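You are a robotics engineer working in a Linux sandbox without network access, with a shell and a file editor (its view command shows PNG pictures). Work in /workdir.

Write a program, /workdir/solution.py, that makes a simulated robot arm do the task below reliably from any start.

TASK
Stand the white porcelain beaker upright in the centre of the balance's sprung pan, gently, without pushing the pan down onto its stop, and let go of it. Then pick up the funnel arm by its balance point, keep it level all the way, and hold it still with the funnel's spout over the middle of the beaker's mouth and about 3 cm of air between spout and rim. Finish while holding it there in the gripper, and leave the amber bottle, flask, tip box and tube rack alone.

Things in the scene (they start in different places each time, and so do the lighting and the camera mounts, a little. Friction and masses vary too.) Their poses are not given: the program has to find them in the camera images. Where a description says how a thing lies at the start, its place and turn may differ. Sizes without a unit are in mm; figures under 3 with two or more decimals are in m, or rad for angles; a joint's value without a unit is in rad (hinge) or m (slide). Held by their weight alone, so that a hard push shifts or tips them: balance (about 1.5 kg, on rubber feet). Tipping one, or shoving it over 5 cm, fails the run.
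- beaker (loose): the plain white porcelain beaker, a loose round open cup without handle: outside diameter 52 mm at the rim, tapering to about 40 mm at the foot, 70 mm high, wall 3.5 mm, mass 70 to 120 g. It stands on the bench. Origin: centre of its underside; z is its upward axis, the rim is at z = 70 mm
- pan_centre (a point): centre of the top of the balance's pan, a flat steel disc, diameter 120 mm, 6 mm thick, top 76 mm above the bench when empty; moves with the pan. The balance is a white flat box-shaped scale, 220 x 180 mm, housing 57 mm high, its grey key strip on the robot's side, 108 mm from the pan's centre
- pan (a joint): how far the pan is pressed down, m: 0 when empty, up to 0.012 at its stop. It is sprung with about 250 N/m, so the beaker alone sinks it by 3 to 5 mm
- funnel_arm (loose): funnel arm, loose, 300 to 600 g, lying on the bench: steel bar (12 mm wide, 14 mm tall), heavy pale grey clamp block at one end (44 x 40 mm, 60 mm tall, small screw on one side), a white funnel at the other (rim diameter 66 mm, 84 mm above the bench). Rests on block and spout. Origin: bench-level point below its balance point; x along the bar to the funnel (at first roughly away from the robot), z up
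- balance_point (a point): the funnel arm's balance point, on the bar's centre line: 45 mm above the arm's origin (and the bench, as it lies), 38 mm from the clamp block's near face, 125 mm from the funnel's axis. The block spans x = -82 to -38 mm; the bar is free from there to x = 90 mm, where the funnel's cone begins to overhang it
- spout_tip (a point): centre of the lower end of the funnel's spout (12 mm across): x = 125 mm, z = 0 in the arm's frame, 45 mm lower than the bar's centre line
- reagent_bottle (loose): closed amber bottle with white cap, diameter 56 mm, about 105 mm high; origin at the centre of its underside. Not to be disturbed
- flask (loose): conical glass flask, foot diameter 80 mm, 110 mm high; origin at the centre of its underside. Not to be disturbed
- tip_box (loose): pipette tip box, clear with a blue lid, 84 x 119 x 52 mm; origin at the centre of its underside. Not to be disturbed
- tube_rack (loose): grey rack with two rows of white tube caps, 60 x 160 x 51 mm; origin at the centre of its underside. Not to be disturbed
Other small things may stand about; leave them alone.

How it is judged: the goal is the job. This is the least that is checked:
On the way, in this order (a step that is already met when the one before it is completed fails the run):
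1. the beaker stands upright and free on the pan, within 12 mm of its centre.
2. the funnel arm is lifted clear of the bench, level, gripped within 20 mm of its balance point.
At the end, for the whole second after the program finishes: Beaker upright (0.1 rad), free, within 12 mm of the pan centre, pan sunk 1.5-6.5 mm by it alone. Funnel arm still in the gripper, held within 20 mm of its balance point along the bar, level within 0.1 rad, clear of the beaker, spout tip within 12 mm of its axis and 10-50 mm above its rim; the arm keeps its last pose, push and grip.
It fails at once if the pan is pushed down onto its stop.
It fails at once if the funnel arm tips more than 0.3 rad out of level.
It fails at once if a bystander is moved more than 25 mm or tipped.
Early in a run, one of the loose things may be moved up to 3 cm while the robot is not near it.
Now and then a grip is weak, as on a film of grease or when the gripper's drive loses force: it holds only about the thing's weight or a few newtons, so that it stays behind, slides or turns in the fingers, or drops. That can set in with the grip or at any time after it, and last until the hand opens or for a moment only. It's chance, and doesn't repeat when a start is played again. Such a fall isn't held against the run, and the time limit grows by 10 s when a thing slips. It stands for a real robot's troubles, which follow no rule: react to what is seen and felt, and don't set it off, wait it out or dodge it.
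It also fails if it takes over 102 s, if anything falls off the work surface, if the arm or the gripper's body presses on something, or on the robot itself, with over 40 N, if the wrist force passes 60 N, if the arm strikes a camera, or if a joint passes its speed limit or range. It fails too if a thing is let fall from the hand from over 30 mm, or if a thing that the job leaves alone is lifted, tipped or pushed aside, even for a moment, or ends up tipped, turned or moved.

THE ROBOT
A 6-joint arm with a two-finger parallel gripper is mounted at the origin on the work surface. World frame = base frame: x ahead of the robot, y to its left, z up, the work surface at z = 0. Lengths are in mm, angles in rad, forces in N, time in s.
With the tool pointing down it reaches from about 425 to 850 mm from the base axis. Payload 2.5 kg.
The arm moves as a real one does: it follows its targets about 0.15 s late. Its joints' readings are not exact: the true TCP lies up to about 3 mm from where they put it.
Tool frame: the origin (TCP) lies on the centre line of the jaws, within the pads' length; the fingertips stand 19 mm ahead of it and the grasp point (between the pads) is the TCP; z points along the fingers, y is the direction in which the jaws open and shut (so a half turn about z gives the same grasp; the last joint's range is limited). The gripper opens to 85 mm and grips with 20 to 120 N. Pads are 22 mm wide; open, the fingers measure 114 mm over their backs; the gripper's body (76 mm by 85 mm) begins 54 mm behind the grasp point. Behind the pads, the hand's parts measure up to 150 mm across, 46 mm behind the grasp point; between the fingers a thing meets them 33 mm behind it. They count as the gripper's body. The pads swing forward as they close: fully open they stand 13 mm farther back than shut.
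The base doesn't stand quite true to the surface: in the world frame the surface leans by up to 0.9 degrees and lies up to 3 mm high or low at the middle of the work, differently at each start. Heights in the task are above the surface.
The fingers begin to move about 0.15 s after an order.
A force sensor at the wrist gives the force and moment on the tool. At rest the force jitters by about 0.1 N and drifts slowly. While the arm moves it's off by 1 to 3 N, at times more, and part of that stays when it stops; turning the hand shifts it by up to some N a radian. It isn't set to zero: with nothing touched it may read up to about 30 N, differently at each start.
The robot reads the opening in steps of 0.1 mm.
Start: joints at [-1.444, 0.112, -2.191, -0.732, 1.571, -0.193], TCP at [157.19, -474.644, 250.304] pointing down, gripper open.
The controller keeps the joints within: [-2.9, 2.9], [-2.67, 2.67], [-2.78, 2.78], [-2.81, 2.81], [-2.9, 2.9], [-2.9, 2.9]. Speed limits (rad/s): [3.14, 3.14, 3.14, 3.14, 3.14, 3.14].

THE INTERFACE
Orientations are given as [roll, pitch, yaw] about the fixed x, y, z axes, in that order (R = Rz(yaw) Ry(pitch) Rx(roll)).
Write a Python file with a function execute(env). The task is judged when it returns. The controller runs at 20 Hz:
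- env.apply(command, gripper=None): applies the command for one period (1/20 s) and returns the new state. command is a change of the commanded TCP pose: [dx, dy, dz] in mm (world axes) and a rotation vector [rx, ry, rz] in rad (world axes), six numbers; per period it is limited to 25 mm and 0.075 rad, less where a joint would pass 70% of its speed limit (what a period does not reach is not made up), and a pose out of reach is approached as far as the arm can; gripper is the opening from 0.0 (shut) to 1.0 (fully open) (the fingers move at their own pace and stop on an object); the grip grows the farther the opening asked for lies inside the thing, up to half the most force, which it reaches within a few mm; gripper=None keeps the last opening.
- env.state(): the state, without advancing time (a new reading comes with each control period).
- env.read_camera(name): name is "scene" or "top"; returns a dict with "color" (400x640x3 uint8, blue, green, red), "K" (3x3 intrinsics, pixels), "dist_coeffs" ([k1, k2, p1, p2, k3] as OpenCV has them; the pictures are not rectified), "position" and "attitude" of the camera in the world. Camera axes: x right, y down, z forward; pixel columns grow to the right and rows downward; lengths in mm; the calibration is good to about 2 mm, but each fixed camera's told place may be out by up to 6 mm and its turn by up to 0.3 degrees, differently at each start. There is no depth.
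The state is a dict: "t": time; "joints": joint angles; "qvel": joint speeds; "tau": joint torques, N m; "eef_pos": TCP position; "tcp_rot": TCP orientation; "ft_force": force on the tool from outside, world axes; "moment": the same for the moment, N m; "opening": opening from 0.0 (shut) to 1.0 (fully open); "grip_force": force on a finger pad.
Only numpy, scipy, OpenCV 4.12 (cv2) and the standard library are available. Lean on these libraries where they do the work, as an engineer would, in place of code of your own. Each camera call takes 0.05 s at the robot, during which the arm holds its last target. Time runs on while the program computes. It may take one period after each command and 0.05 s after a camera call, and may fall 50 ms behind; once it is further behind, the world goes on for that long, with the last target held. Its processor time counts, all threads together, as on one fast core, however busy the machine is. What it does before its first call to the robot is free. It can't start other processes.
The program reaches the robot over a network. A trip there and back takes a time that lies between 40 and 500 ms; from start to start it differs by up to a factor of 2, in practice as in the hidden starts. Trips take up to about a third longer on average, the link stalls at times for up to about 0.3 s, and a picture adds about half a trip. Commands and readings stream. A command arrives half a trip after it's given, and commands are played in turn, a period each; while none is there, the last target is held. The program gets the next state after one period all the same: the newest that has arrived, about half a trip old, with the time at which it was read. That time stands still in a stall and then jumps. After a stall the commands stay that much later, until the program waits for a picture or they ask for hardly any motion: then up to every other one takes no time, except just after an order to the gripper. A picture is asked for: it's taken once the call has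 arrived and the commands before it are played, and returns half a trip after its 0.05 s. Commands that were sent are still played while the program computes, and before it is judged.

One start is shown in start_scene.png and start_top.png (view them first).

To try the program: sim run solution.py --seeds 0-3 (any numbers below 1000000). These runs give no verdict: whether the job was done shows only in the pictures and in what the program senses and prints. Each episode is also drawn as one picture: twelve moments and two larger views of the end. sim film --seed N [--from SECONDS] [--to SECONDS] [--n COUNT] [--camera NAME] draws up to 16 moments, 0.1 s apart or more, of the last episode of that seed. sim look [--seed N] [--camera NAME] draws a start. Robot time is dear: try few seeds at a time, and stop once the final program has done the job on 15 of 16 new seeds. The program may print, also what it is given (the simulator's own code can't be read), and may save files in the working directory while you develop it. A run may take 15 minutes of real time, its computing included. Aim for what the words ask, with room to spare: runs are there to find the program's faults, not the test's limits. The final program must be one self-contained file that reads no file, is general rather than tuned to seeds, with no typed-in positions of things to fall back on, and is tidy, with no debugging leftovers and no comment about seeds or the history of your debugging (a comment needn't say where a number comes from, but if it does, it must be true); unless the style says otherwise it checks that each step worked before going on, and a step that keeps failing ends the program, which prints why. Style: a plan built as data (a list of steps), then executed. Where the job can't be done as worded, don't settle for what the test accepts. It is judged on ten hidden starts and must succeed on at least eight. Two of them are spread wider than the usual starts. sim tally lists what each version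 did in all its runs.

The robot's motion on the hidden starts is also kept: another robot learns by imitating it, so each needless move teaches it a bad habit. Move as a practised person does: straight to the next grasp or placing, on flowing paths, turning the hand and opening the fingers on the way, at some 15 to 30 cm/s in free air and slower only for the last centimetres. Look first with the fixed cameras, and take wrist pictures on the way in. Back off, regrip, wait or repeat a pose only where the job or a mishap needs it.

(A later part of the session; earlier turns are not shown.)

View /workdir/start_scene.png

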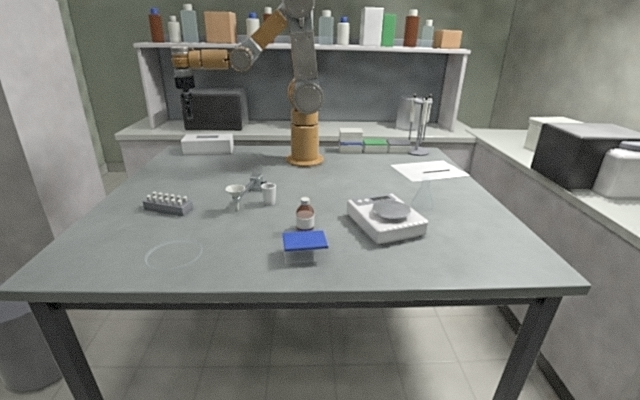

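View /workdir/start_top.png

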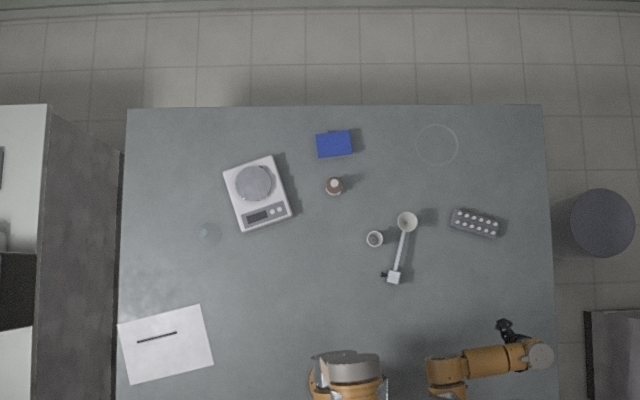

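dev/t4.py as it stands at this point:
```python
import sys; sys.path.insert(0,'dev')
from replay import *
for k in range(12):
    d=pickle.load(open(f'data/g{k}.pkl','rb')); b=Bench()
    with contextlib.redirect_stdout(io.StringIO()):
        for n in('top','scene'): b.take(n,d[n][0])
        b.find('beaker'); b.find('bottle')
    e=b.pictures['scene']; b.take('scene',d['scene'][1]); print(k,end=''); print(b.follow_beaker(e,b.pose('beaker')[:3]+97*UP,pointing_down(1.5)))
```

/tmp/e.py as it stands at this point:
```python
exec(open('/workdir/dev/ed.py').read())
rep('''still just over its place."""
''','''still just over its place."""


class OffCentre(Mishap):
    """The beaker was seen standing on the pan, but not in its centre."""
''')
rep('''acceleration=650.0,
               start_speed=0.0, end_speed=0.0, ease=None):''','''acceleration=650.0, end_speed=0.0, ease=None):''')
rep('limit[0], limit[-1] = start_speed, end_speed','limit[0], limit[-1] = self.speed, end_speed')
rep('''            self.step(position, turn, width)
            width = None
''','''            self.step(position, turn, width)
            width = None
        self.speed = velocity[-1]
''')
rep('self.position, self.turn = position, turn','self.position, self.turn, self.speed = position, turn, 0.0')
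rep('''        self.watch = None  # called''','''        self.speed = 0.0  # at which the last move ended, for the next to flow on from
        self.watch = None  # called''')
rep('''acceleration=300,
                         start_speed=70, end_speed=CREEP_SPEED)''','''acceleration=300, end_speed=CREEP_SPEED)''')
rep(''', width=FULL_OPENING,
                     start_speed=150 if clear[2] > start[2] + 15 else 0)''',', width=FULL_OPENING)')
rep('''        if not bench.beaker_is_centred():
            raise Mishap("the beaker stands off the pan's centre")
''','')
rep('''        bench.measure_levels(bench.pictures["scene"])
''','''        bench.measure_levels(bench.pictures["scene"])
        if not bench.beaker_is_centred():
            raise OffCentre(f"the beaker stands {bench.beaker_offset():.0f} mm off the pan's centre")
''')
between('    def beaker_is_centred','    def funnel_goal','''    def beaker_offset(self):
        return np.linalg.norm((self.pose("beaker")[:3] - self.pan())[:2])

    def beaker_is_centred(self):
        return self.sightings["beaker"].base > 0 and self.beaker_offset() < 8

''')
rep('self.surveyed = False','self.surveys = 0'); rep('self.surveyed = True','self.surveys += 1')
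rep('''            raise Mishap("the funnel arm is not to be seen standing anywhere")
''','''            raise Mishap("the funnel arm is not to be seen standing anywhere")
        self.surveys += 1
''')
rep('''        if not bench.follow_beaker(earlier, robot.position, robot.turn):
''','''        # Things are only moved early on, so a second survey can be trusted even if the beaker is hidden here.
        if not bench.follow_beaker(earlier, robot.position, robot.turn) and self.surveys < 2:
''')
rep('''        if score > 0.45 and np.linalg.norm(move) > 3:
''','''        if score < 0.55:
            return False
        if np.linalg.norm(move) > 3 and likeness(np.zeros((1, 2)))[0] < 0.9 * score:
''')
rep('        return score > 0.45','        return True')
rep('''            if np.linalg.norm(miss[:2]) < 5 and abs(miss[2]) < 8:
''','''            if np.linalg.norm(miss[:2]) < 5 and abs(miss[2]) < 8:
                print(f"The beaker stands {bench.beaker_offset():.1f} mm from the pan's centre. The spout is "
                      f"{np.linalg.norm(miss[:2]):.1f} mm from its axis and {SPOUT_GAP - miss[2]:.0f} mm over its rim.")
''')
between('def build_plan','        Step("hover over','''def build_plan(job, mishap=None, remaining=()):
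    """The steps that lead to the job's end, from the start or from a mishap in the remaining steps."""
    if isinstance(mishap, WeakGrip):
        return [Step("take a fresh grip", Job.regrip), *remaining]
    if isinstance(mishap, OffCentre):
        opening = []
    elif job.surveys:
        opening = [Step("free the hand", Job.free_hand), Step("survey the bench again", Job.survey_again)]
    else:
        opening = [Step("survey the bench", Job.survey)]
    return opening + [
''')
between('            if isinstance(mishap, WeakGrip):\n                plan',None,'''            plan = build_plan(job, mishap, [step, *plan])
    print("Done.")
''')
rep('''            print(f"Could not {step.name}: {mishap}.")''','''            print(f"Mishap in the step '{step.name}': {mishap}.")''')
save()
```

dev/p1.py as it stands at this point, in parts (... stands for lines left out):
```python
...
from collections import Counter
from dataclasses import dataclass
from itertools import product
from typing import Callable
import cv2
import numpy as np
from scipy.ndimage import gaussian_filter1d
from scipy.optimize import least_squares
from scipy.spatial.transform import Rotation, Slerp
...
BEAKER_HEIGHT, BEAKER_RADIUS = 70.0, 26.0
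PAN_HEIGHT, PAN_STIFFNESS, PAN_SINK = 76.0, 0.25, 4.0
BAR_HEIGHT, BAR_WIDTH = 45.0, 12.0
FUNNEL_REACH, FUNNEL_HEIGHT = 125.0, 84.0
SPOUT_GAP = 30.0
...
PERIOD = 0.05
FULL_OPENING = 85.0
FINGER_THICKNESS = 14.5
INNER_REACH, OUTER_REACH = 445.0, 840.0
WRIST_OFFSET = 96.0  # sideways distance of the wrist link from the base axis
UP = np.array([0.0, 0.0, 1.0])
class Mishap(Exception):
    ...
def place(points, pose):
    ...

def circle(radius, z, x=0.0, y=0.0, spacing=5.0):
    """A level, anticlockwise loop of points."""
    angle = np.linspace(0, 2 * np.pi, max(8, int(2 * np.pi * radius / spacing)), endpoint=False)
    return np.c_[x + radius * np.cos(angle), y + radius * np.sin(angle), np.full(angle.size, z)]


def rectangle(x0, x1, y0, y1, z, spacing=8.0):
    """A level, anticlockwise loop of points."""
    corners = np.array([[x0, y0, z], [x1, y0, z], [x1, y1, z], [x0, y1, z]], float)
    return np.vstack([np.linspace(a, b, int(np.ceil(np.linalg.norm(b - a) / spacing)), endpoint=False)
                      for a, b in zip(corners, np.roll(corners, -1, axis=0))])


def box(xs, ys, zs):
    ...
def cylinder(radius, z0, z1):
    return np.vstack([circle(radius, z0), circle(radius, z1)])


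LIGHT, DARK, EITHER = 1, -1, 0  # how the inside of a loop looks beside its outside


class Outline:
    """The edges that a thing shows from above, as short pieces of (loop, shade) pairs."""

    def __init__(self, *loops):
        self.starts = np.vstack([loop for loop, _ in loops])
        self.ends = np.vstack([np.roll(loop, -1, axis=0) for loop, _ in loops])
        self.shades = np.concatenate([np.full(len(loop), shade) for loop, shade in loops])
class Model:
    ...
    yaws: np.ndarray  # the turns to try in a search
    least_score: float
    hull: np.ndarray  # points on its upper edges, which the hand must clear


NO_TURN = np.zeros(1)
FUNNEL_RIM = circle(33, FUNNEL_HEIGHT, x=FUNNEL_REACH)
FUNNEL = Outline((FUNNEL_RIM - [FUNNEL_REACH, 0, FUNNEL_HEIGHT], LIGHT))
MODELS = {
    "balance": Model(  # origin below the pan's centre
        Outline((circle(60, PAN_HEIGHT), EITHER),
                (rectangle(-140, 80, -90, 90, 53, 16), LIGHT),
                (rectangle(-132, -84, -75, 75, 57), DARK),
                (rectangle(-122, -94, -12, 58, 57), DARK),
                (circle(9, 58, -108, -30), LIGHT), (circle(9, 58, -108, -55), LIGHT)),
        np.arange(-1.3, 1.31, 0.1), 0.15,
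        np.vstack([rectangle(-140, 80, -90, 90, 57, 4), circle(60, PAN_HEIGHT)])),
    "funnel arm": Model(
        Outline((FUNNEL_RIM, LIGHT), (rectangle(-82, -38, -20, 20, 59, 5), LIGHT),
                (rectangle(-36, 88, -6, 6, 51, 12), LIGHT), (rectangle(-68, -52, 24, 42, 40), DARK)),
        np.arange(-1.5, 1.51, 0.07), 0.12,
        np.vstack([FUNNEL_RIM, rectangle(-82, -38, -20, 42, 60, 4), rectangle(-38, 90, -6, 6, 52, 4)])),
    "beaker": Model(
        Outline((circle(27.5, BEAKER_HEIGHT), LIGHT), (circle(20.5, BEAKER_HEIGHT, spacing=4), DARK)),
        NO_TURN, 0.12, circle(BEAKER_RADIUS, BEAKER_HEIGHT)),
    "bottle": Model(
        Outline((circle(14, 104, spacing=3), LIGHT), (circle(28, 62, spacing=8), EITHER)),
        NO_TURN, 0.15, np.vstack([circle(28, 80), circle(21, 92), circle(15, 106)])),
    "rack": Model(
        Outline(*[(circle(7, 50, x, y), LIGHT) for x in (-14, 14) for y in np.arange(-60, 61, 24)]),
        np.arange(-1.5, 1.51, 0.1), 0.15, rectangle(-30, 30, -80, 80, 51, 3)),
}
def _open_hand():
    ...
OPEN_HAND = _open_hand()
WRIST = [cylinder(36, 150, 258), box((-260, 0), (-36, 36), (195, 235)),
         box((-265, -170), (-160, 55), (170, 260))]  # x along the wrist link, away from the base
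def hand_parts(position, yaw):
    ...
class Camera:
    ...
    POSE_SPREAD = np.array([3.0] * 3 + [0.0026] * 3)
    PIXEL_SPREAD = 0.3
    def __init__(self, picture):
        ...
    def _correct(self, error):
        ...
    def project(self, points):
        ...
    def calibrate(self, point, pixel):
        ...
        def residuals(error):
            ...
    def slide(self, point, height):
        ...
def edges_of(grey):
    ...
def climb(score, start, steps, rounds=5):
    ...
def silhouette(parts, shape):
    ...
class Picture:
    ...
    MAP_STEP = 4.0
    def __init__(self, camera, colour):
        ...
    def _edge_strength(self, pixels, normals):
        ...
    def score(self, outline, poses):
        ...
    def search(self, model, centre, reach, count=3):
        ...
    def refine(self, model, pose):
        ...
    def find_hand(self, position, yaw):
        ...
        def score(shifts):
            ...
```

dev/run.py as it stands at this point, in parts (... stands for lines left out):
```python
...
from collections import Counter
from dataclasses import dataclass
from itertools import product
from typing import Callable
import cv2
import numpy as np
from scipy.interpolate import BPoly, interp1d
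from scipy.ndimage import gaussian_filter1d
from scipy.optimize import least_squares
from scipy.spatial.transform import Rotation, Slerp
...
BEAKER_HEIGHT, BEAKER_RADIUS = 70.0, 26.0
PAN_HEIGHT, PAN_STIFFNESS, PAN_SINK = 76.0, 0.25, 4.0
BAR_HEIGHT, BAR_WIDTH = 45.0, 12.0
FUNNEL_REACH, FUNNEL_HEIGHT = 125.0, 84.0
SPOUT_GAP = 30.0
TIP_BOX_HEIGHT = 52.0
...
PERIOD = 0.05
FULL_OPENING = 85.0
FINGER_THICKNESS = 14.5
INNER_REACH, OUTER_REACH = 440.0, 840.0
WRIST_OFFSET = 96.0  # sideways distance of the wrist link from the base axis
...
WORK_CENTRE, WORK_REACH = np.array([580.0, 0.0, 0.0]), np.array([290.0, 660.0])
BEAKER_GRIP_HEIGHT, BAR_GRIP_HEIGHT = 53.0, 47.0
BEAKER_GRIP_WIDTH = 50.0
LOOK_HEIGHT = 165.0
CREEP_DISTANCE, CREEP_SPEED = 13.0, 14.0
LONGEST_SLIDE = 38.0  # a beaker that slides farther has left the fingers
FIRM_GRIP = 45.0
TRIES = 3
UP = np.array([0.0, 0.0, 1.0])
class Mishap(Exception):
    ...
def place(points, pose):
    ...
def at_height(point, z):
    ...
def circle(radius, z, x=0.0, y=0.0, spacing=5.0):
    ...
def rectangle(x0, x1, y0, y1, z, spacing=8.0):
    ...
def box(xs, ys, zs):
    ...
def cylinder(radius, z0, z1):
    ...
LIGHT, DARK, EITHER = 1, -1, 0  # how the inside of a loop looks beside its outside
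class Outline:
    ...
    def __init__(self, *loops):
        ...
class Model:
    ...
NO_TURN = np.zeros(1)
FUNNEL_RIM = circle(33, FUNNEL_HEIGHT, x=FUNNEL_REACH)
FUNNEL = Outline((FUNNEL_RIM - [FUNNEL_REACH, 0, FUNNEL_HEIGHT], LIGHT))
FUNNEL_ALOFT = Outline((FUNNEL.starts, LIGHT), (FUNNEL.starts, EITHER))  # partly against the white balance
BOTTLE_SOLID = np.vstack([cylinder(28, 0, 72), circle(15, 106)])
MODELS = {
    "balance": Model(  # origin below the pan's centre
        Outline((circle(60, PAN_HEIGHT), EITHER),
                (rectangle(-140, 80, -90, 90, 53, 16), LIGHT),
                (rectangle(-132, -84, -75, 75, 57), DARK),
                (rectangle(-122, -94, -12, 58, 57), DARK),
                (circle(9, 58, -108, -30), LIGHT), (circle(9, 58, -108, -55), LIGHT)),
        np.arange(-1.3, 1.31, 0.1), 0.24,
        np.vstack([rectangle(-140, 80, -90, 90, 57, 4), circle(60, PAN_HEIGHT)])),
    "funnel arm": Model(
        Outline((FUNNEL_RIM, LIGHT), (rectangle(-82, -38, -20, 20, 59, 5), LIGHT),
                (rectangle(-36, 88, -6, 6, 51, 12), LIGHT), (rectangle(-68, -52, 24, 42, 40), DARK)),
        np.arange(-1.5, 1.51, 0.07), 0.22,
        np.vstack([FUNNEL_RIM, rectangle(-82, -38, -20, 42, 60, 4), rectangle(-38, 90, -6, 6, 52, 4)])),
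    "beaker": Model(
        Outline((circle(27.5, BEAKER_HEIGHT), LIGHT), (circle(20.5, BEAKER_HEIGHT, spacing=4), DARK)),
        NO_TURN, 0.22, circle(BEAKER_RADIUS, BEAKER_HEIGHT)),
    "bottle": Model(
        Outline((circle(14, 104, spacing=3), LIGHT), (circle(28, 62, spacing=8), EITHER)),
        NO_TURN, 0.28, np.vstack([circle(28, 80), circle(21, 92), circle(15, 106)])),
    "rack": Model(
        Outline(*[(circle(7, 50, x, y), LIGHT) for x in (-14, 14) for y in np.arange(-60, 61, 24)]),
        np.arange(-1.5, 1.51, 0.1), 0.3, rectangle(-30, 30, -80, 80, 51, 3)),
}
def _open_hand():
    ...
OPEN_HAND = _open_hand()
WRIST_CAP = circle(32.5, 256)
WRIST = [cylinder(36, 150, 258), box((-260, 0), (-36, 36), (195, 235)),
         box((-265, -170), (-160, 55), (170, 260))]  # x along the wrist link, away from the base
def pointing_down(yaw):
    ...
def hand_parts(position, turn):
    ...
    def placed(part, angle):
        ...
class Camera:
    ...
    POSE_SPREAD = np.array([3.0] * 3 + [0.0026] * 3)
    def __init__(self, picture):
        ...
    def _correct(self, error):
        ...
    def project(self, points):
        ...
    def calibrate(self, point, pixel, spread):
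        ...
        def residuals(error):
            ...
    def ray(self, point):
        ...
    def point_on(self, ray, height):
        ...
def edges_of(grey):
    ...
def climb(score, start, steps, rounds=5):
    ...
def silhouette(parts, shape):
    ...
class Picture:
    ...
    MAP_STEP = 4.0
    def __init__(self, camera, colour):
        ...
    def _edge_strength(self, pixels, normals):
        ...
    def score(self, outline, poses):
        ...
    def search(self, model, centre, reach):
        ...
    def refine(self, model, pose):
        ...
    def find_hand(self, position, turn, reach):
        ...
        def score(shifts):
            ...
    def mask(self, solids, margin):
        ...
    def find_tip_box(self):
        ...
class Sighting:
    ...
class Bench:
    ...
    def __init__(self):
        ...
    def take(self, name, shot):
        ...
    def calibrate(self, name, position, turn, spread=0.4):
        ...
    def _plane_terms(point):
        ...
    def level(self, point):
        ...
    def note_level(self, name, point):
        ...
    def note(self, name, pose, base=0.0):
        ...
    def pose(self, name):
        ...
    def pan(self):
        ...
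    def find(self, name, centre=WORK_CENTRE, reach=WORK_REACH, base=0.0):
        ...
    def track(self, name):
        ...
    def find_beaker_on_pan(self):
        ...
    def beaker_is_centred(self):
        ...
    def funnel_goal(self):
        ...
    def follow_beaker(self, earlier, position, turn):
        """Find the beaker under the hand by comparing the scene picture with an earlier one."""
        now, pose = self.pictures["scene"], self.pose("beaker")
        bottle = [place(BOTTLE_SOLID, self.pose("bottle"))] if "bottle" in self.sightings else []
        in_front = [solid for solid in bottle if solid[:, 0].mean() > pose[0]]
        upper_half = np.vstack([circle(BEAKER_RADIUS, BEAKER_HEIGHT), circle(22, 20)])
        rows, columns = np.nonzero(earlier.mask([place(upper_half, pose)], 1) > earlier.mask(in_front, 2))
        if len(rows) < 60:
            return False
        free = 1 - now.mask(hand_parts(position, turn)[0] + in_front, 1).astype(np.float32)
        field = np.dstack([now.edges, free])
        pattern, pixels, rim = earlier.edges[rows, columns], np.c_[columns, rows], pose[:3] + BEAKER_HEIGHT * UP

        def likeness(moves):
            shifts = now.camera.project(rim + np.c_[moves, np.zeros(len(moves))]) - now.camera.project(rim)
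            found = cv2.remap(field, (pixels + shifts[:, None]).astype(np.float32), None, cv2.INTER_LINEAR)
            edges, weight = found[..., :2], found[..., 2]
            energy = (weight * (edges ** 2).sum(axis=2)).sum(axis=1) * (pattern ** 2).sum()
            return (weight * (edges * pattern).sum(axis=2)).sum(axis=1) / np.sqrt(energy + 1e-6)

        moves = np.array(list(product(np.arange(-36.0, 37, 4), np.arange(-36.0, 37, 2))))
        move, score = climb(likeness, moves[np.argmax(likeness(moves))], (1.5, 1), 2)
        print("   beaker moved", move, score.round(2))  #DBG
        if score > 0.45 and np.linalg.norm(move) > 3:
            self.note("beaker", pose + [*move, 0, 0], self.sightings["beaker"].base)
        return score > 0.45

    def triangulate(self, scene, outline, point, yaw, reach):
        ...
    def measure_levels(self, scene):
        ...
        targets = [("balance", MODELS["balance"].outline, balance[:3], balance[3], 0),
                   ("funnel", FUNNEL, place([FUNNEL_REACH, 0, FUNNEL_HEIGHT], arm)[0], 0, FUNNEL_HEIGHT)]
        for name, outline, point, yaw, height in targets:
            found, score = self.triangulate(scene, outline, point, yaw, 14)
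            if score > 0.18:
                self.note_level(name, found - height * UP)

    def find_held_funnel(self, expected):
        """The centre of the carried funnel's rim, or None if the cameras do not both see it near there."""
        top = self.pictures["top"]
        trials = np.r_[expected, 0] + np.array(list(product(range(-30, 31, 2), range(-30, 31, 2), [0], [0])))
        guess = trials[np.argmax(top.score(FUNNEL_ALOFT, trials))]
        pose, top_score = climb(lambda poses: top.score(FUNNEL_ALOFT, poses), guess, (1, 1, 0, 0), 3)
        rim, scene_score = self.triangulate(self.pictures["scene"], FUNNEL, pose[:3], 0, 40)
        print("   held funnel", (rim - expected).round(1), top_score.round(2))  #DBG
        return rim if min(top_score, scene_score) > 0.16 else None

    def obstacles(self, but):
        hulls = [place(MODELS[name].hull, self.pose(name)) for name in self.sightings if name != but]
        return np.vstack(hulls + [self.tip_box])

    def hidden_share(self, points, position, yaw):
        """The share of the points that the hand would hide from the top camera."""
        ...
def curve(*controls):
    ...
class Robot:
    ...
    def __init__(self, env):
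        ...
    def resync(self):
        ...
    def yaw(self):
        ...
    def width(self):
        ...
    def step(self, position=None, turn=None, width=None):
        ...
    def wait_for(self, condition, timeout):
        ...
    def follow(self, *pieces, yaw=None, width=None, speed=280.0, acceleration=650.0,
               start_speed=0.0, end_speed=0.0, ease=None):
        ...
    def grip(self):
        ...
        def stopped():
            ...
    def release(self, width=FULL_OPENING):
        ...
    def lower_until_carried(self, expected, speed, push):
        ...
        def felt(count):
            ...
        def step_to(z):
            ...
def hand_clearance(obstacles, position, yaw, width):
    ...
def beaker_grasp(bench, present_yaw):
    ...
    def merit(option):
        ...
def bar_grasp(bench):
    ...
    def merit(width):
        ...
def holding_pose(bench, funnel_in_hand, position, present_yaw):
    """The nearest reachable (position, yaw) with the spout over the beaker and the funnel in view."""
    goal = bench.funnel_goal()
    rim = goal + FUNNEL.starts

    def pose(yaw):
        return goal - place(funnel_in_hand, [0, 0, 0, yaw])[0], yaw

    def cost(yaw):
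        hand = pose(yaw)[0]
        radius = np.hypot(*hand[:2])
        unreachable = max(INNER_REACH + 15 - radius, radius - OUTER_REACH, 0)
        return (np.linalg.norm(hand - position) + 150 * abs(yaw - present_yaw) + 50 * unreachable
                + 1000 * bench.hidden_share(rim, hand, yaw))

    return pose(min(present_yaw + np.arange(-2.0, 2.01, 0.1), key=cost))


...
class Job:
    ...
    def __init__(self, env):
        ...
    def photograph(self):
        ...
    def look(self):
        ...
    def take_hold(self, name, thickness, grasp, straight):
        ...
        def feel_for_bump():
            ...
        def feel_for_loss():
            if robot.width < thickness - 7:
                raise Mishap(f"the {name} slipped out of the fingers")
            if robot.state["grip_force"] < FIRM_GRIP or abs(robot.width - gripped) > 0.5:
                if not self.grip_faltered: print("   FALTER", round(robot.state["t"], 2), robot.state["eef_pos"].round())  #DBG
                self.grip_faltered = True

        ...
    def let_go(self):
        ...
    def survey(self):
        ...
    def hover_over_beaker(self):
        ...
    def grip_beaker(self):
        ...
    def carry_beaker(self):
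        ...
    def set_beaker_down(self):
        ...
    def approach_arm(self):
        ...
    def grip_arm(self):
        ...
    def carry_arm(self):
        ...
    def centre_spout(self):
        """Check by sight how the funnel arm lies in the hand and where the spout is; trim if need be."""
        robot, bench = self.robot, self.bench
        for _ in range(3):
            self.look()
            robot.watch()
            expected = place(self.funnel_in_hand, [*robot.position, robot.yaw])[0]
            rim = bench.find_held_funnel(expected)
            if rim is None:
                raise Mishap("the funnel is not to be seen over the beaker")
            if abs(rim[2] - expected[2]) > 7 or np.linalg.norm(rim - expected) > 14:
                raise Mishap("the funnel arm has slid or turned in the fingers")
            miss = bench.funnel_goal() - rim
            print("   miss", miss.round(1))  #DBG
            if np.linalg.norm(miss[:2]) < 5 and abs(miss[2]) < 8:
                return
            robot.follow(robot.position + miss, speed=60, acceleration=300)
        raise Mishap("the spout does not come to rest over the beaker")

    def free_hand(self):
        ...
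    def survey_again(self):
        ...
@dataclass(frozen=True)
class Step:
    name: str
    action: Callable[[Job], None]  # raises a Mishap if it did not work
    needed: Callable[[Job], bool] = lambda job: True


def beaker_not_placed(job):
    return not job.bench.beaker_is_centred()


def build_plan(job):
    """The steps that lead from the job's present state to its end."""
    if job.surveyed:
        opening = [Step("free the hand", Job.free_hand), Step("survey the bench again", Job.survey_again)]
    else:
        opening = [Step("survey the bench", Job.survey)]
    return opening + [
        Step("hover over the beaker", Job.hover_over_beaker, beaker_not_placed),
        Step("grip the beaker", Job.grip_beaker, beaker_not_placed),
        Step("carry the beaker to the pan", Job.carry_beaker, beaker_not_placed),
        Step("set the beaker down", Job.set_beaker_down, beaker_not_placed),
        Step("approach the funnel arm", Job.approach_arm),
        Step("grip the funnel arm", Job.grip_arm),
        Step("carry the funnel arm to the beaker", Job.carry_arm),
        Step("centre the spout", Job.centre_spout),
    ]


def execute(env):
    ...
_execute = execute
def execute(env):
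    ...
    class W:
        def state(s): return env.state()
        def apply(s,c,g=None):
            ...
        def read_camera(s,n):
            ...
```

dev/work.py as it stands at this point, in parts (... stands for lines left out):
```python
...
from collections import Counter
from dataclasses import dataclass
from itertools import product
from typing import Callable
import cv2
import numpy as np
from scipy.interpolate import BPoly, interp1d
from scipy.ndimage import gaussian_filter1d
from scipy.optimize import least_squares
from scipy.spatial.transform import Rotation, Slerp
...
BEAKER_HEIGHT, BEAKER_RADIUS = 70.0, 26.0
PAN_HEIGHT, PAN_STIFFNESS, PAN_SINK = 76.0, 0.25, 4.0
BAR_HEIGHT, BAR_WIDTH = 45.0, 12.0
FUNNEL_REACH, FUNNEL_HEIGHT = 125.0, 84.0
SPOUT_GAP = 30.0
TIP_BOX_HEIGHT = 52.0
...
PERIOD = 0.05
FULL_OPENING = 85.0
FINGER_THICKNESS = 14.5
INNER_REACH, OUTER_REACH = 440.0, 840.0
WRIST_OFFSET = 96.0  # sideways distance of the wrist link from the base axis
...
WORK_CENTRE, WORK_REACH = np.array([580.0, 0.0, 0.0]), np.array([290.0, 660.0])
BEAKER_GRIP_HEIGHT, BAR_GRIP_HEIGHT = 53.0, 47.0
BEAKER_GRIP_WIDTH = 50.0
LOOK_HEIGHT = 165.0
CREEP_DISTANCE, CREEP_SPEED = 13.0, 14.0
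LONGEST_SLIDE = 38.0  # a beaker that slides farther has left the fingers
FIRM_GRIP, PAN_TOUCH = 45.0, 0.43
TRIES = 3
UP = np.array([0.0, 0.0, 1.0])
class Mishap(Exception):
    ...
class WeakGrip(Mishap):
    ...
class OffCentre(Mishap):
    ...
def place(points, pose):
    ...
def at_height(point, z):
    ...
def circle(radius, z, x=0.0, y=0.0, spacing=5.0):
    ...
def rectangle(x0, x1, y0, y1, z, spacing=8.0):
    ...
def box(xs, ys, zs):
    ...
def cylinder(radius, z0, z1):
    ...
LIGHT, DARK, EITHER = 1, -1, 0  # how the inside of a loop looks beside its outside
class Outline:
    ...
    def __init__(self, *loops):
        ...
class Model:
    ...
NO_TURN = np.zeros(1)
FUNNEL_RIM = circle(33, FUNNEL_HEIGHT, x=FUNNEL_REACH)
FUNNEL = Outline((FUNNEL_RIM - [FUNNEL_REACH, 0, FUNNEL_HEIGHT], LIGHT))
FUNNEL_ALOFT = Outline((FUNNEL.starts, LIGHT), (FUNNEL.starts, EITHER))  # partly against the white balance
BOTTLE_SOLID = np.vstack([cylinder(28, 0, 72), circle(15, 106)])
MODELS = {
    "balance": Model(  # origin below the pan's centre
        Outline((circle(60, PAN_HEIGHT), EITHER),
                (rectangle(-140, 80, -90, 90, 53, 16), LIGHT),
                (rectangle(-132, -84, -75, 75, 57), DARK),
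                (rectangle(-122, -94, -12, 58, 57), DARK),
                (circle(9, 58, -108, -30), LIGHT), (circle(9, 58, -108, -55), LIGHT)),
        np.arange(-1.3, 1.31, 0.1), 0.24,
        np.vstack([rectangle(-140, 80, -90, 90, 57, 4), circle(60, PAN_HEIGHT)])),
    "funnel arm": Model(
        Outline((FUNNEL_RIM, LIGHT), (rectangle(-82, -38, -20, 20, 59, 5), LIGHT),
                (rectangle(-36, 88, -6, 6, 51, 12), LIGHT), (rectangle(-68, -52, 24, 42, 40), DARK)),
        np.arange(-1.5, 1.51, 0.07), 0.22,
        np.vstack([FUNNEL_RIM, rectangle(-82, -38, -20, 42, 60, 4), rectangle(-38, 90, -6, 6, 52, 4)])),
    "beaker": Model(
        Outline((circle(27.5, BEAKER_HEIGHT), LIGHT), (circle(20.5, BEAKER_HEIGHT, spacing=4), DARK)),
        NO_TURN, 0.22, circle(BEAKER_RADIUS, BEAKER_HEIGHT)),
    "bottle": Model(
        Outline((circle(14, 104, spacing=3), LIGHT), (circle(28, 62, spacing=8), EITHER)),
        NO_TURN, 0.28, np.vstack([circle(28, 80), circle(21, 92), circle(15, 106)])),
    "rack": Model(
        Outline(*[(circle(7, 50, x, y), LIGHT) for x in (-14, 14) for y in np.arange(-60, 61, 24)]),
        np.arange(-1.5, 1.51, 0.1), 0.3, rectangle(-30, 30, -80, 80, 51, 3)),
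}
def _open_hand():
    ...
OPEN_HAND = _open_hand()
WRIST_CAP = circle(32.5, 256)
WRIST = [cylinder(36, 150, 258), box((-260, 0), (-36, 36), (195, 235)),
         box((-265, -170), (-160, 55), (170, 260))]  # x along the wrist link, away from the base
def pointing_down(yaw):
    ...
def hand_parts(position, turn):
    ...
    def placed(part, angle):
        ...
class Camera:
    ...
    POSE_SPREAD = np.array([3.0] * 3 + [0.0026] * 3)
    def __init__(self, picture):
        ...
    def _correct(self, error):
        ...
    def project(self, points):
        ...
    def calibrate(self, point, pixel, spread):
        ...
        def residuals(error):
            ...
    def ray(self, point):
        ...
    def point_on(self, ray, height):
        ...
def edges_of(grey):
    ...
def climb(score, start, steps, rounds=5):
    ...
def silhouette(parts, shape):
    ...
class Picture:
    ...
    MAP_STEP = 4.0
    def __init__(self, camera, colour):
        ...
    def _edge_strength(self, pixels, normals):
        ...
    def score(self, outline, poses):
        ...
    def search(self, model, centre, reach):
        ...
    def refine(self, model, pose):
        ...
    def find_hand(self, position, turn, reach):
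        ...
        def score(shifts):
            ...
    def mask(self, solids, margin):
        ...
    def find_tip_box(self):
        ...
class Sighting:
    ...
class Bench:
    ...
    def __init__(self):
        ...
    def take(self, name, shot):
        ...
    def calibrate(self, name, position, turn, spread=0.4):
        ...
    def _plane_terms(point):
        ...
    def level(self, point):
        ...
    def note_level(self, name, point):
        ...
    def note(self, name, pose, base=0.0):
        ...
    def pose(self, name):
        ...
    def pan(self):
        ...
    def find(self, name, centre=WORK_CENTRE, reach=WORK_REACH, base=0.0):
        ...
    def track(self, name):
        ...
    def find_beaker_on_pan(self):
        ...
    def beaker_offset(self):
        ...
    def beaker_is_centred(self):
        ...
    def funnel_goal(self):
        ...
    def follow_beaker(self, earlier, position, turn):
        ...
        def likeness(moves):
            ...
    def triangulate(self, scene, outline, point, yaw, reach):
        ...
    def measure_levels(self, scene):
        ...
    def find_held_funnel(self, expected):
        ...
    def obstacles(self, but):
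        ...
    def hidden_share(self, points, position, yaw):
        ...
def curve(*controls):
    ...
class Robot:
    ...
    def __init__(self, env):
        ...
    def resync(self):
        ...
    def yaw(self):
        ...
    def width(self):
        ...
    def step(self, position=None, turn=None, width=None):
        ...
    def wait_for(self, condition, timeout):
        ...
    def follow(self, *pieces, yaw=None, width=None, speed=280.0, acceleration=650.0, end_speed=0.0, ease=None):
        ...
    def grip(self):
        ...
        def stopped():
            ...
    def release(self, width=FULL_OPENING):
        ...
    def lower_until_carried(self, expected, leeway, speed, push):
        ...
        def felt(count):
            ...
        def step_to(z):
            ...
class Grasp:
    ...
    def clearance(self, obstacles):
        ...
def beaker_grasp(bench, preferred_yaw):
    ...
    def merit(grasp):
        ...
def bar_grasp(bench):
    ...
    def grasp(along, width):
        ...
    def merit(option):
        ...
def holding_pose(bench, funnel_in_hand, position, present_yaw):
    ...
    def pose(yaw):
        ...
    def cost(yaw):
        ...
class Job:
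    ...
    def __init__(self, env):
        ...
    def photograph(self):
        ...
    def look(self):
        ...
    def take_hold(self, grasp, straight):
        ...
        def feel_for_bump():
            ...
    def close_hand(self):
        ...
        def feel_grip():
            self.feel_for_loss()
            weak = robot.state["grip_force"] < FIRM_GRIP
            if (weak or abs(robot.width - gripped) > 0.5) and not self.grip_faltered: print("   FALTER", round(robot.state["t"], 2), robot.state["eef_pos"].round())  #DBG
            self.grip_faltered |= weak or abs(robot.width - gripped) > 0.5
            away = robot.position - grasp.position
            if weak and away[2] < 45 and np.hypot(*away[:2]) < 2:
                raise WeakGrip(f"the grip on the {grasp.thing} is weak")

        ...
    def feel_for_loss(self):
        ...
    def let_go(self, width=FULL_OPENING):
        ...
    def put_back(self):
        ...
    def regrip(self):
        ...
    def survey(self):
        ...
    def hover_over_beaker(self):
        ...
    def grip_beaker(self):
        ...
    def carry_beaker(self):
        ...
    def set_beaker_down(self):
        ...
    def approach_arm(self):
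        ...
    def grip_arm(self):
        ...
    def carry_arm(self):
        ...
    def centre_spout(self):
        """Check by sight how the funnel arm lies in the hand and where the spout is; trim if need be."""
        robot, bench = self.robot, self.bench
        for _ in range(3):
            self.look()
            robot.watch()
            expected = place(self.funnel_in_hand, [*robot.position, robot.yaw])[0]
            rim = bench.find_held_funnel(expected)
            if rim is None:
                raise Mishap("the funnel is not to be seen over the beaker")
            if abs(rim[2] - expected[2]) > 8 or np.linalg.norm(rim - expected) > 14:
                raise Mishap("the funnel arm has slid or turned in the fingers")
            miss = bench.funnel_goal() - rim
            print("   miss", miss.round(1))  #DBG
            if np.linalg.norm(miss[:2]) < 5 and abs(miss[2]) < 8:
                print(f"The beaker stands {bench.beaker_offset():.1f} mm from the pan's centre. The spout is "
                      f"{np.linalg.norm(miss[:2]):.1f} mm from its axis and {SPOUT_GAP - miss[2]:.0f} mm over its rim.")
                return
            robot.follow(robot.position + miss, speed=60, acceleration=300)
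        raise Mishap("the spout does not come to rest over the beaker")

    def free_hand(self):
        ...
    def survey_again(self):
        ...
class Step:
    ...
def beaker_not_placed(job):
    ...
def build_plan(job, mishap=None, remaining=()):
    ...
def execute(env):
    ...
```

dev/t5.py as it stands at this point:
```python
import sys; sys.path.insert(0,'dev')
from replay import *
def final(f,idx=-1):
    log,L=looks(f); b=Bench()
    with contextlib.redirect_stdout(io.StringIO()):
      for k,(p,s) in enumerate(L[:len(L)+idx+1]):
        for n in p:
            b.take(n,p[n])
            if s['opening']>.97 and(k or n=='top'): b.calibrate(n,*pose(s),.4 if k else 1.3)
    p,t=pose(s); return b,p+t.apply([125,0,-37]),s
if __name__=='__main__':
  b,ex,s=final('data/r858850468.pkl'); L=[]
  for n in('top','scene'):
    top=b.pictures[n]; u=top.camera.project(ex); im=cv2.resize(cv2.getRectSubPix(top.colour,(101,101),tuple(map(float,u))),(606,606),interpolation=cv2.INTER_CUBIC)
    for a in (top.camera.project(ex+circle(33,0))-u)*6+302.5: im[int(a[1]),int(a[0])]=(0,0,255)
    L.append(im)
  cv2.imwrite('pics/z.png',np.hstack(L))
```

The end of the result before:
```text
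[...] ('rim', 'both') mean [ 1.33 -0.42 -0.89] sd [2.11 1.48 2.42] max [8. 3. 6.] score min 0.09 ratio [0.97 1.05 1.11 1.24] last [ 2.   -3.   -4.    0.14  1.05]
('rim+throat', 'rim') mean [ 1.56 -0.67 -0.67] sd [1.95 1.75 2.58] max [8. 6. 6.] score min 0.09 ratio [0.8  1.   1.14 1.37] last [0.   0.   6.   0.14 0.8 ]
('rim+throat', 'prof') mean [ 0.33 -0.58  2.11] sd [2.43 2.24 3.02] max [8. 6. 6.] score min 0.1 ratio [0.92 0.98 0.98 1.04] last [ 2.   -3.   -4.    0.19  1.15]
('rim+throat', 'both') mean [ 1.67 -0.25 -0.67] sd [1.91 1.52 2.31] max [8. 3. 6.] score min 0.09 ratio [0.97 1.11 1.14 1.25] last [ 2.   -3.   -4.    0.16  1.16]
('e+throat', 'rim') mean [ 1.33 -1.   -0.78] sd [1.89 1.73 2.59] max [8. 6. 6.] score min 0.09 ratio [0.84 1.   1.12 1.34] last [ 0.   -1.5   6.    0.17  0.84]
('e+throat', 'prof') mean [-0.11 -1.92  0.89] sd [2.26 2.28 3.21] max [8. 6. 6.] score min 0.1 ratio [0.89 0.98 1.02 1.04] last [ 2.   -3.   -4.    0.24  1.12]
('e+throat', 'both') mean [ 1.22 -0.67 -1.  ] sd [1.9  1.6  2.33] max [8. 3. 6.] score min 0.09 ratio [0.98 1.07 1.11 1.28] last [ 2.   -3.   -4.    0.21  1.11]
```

```bash
cd /workdir; cat >> dev/t6.py <<'E'
print(np.array(R['rim+throat','both']))
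L=[]
for b,ex,s in D:
    top=b.pictures['scene']; u=top.camera.project(ex-40*UP); im=cv2.resize(cv2.getRectSubPix(top.colour,(39,49),tuple(map(float,u))),(39*8,49*8),interpolation=cv2.INTER_CUBIC)
    d=b.cameras['scene'].position-ex
    for a in (top.camera.project(place(SC['both'].starts,[*ex,np.arctan2(d[1],d[0])]))-u)*8+[155.5,195.5]: im[int(a[1]),int(a[0])]=(0,0,255)
    L.append(im)
cv2.imwrite('pics/z.png',np.vstack([np.hstack(L[i:i+6]) for i in (0,6,12)]))
E
python3 dev/t6.py | tail -18
```

View /workdir/pics/z.png

```text
[[ 2.    0.    0.    0.32  1.41]
 [ 2.    0.    0.    0.29  1.15]
 [ 0.    0.   -2.    0.29  1.49]
 [ 2.    0.   -2.    0.27  1.11]
 [ 4.    0.    0.    0.32  1.39]
 [ 0.   -1.5   0.    0.28  1.35]
 [ 0.    1.5  -6.    0.26  1.17]
 [ 0.    0.    0.    0.27  1.29]
 [ 8.    3.    6.    0.09  0.97]
 [ 2.    0.    0.    0.3   1.22]
 [ 0.    0.   -2.    0.25  1.39]
 [ 0.   -3.    0.    0.22  1.25]
 [ 2.   -1.5   0.    0.23  1.27]
 [ 2.   -1.5   0.    0.31  1.37]
 [ 2.    1.5   0.    0.2   1.14]
 [ 2.   -1.5   0.    0.26  1.24]
 [ 0.    1.5  -2.    0.23  1.21]
 [ 2.   -3.   -4.    0.16  1.16]]
```

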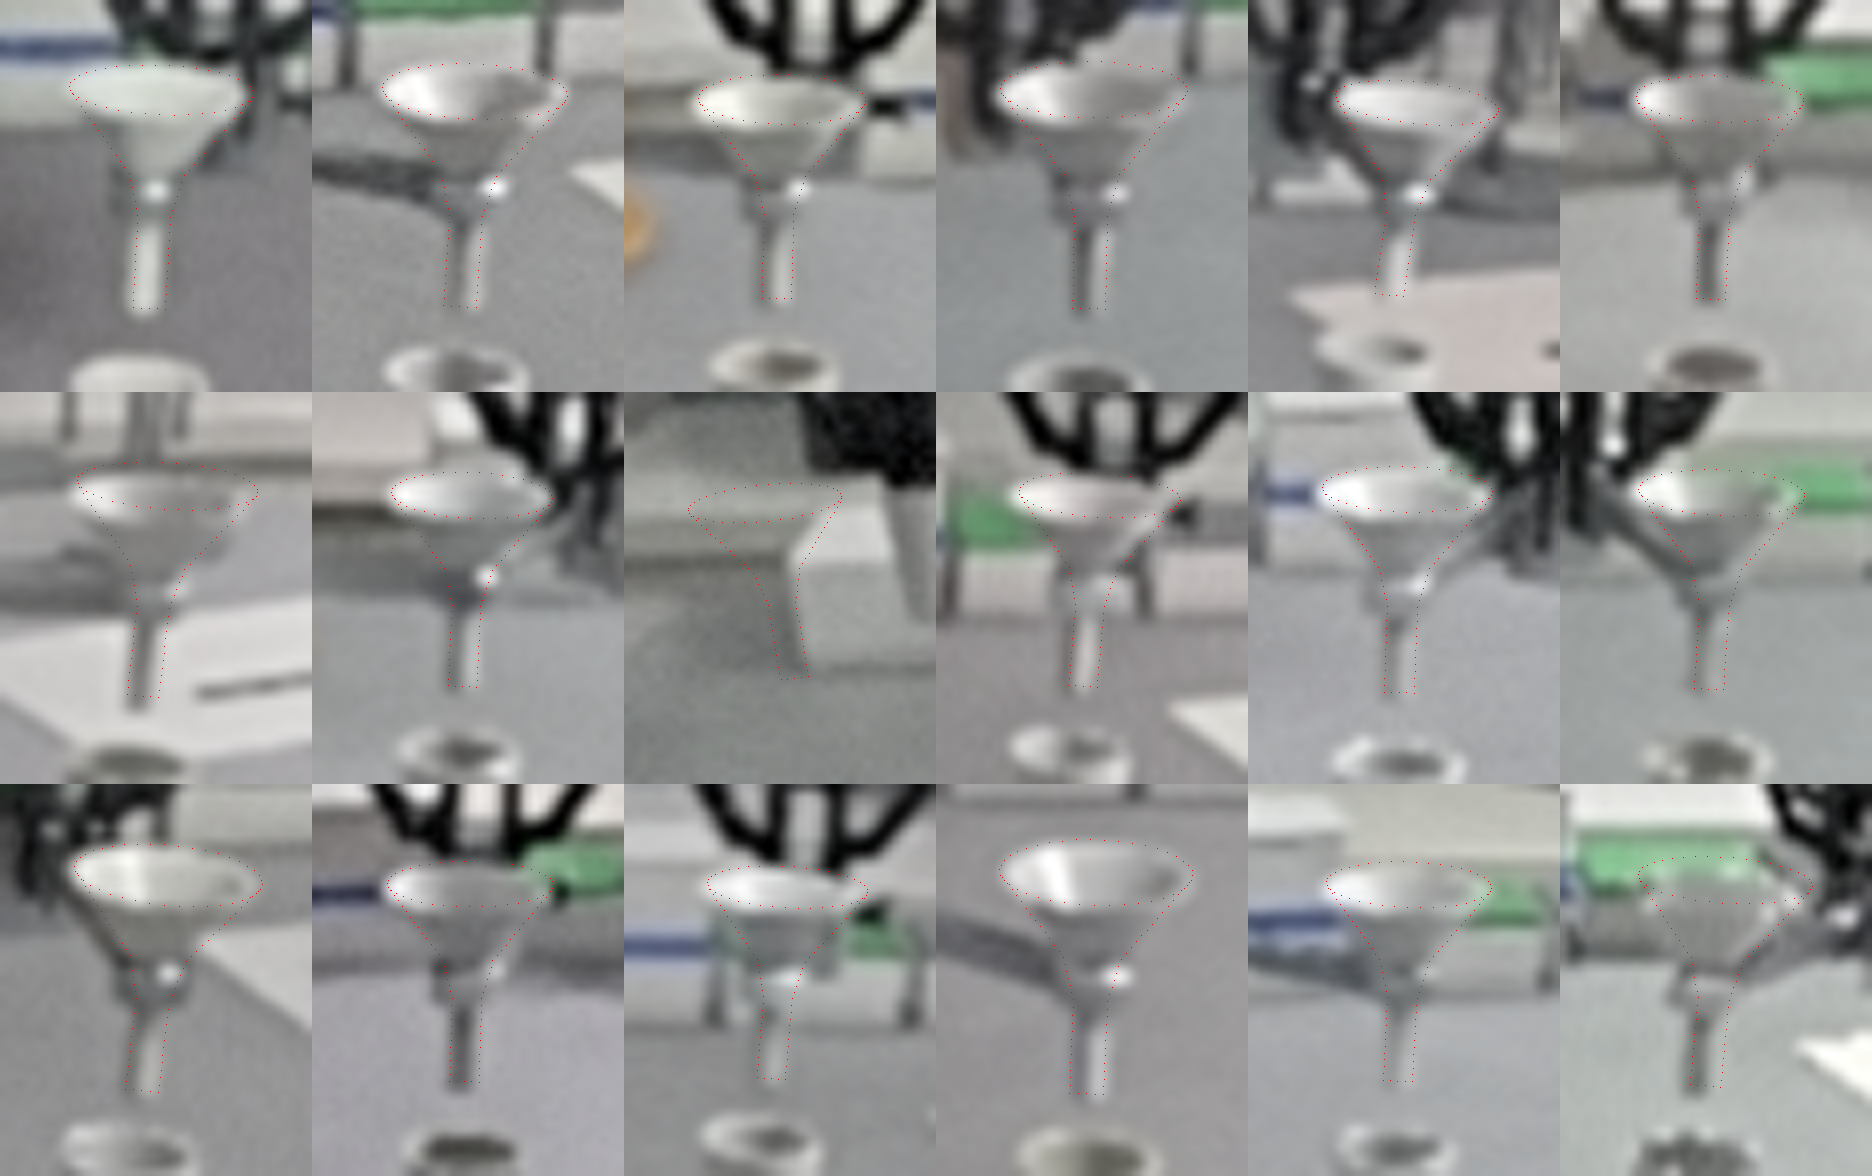

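```bash
cd /workdir; cat > /tmp/e.py <<'E'
exec(open('/workdir/dev/ed.py').read())
between('def rectangle','def box','''def polygon(corners, spacing):
    """A loop of points along the sides of a polygon."""
    corners = np.array(corners, float)
    return np.vstack([np.linspace(a, b, int(np.ceil(np.linalg.norm(b - a) / spacing)), endpoint=False)
                      for a, b in zip(corners, np.roll(corners, -1, axis=0))])


def rectangle(x0, x1, y0, y1, z, spacing=8.0):
    """A level, anticlockwise loop of points."""
    return polygon([(x0, y0, z), (x1, y0, z), (x1, y1, z), (x0, y1, z)], spacing)


''')
between('FUNNEL = Outline','MODELS = {','''
# The funnel alone, with its origin in the centre of its rim. Held aloft, it has light things behind it too.
FUNNEL = Outline((circle(33, 0), LIGHT))
FUNNEL_FROM_ABOVE = Outline((circle(33, 0), LIGHT), (circle(33, 0), EITHER), (circle(6, -38, spacing=1.2), DARK))
FUNNEL_FROM_SIDE = Outline((circle(33, 0), LIGHT), (polygon(
    [(0, 32, -3), (0, 10, -32), (0, 6, -48), (0, 6, -84), (0, -6, -84), (0, -6, -48), (0, -10, -32), (0, -32, -3)],
    3), EITHER))

BOTTLE_PARTS = [np.vstack([cylinder(28, 0, 68), circle(13, 88)]), cylinder(14, 88, 105)]
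''')
between('        bottle = [place(BOTTLE_SOLID','        upper_half','''        in_front = []
        if "bottle" in self.sightings and self.pose("bottle")[0] > pose[0]:
            in_front = [place(part, self.pose("bottle")) for part in BOTTLE_PARTS]
''')
rep('earlier.mask(in_front, 2)','earlier.mask(in_front, 1)')
between('    def find_held_funnel','    def obstacles','''    def find_held_funnel(self, expected, yaw):
        """The centre of the carried funnel's rim, or None if the cameras do not see it near there."""
        top, scene = self.pictures["top"], self.pictures["scene"]
        to_camera = scene.camera.position - expected

        def score(offsets):
            poses = np.c_[place(offsets, [*expected, yaw]), np.full(len(offsets), np.arctan2(*to_camera[1::-1]))]
            fit = (top.score(FUNNEL_FROM_ABOVE, poses) + scene.score(FUNNEL_FROM_SIDE, poses)) / 2
            return fit - 0.0006 * np.linalg.norm(offsets, axis=1)

        offsets = box(np.arange(-15, 16, 2.5), np.arange(-6, 7, 2), np.arange(-30, 31, 2.5))
        offset, best = climb(score, offsets[np.argmax(score(offsets))], (0.8, 0.8, 0.8), 1)
        print("   held funnel", offset.round(1), best.round(2))  #DBG
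        return place(offset, [*expected, yaw])[0] if best > 0.11 else None

''')
rep('bench.find_held_funnel(expected)','bench.find_held_funnel(expected, robot.yaw)')
rep('if abs(rim[2] - expected[2]) > 8 or np.linalg.norm(rim - expected) > 14:','if abs(rim[2] - expected[2]) > (7 if self.grip_faltered else 11) or np.linalg.norm(rim - expected) > 14:')
rep('rim = goal + FUNNEL.starts','rim = goal + circle(33, 0)')
rep('Step("approach the funnel arm", Job.approach_arm),','Step("check the beaker on the way to the funnel arm", Job.approach_arm, beaker_not_placed),')
rep('''def beaker_not_placed(job):
''','''def beaker_not_placed(job):
    """True until the beaker has been seen standing in the pan's centre."""
''')
rep('or abs(robot.width - gripped) > 0.5\n','or abs(robot.width - gripped) > 0.25\n')
rep('or abs(robot.width - gripped) > 0.5) and','or abs(robot.width - gripped) > 0.25) and')
rep('''    """The edges that a thing shows from above, as short pieces of (loop, shade) pairs."""''','''    """The edges that a thing shows, as the short pieces of (loop, shade) pairs."""''')
save()
E
python3 /tmp/e.py; python3 dev/t4.py | paste - - | tail -4; python3 - <<'E'
import sys; sys.path.insert(0,'dev')
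from t5 import *
import time
W=[]
for f in [f for s,f in runs()[1:]]+['data/r858850468.pkl']:
    b,ex,s=final(f); o=[]
    for d in ([0,0,0],[0,0,13],[0,0,-13],[4,3,0]):
        with contextlib.redirect_stdout(io.StringIO()): t=time.time(); r=b.find_held_funnel(ex+d,s['tcp_rot'][2]); t=time.time()-t
        o.append(None if r is None else r-ex)
    log,L=looks(f); A=[x[3] for x in log if x[0]=='a']
    w=[];cur=[]
    for a in A:
        if a['grip_force']>45: cur.append(round(a['opening']*85,1))
        elif cur: w.append(sorted(set(cur[1:])));cur=[]
    w.append(sorted(set(cur[1:])))
    print(*o,round(t,2),[[float(x) for x in y] for y in w])
E
```

```text
8   beaker moved [0. 0.] 0.91	True
9   beaker moved [1.5 0. ] 0.91	True
10   beaker moved [0.8 0. ] 0.89	True
11   beaker moved [0. 0.] 0.78	True
[ 1.5 -0.6  0.8] [ 1.6 -0.6  0.5] [ 1.6 -0.6  0.3] [ 1.4 -1.1  0.8] 0.07 [[49.4], [10.9]]
[ 1.1  1.3 -0.8] [ 1.1  1.3 -0.3] [ 1.1  1.3 -0.5] [1.3 0.9 0. ] 0.08 [[49.9], [10.8, 10.9], [49.4], [10.8]]
[ 0.   0.  -2.5] [ 0.   0.  -2.8] [ 0.  0. -3.] [-0.1 -0.1 -2.5] 0.07 [[49.1], [10.8]]
[ 2.5  0.3 -3.3] [ 2.5  0.3 -3.6] [ 2.5  0.3 -3.8] [ 2.6  0.  -3.3] 0.07 [[49.9], [10.9, 11.0]]
[ 3.3  1.3 -1.7] [ 3.3  1.3 -1.2] [ 3.4  0.9 -1.3] [ 4.1  1.  -1.7] 0.08 [[49.9], [10.8]]
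[-0.2 -2.  -1.7] [-0.2 -2.  -1.2] [-0.2 -2.  -2.2] [ 0.1 -1.8 -1.7] 0.07 [[49.8], [10.9]]
[-1.   1.  -5.8] [-1.   1.  -5.3] [-1.   1.  -6.3] [-0.4  1.4 -5.8] 0.07 [[48.7, 49.0], [48.7], [10.6, 10.8]]
[0. 0. 0.] [ 0.   0.  -0.3] [ 0.   0.  -0.5] [0.7 0.2 0. ] 0.07 [[48.6, 49.8], [10.8]]
None None None None 0.06 [[49.9], []]
[ 0.8 -0.2 -1.7] [ 0.8 -0.2 -2. ] [ 1.   0.5 -2.2] [ 1.2 -0.3 -1.7] 0.07 [[49.7], [10.9]]
[ 0.7 -0.4 -2.5] [ 0.7 -0.4 -2.8] [ 0.7 -0.4 -3. ] [ 0.2 -0.3 -2.5] 0.07 [[49.7], [10.9]]
[ 1.4 -2.6  0. ] [ 1.4 -2.6  0.5] [ 1.4 -3.   0.3] [ 1.8 -2.8  0. ] 0.07 [[49.7, 49.8], [10.9]]
[ 2.6 -1.8  0. ] [ 3.5 -2.6  0.5] [ 3.5 -2.6  0.3] [ 3.5 -2.2  0. ] 0.07 [[49.5], [10.8]]
[ 1.4 -1.5 -1.7] [ 1.4 -1.5 -1.2] [ 1.5 -1.1 -2.2] [ 1.4 -1.4 -1.7] 0.07 [[48.9], [10.9]]
[ 1.8  0.3 -1.7] [ 1.1  0.5 -2. ] [ 1.6 -0.4 -2.2] [ 1.5  0.3 -2.5] 0.07 [[49.8], [10.8]]
[ 2.   0.4 -0.9] [ 2.   0.4 -1.2] [ 2.   0.4 -1.3] [ 1.8  0.6 -0.8] 0.08 [[48.9], [11.0]]
[-0.1  1.1 -3.3] [-0.1  1.1 -3.6] [-0.1  1.1 -3.8] [-0.3  1.1 -3.3] 0.07 [[48.7, 49.3], [48.7], [10.8]]
[-0.1 -2.6 -4.2] [ 0.5 -3.2 -4.5] [-0.1 -2.6 -4.7] [ 0.1 -3.7 -4.2] 0.07 [[49.5], [10.8], [10.9], [10.9], [10.9], [10.9, 11.0], [10.6]]
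```

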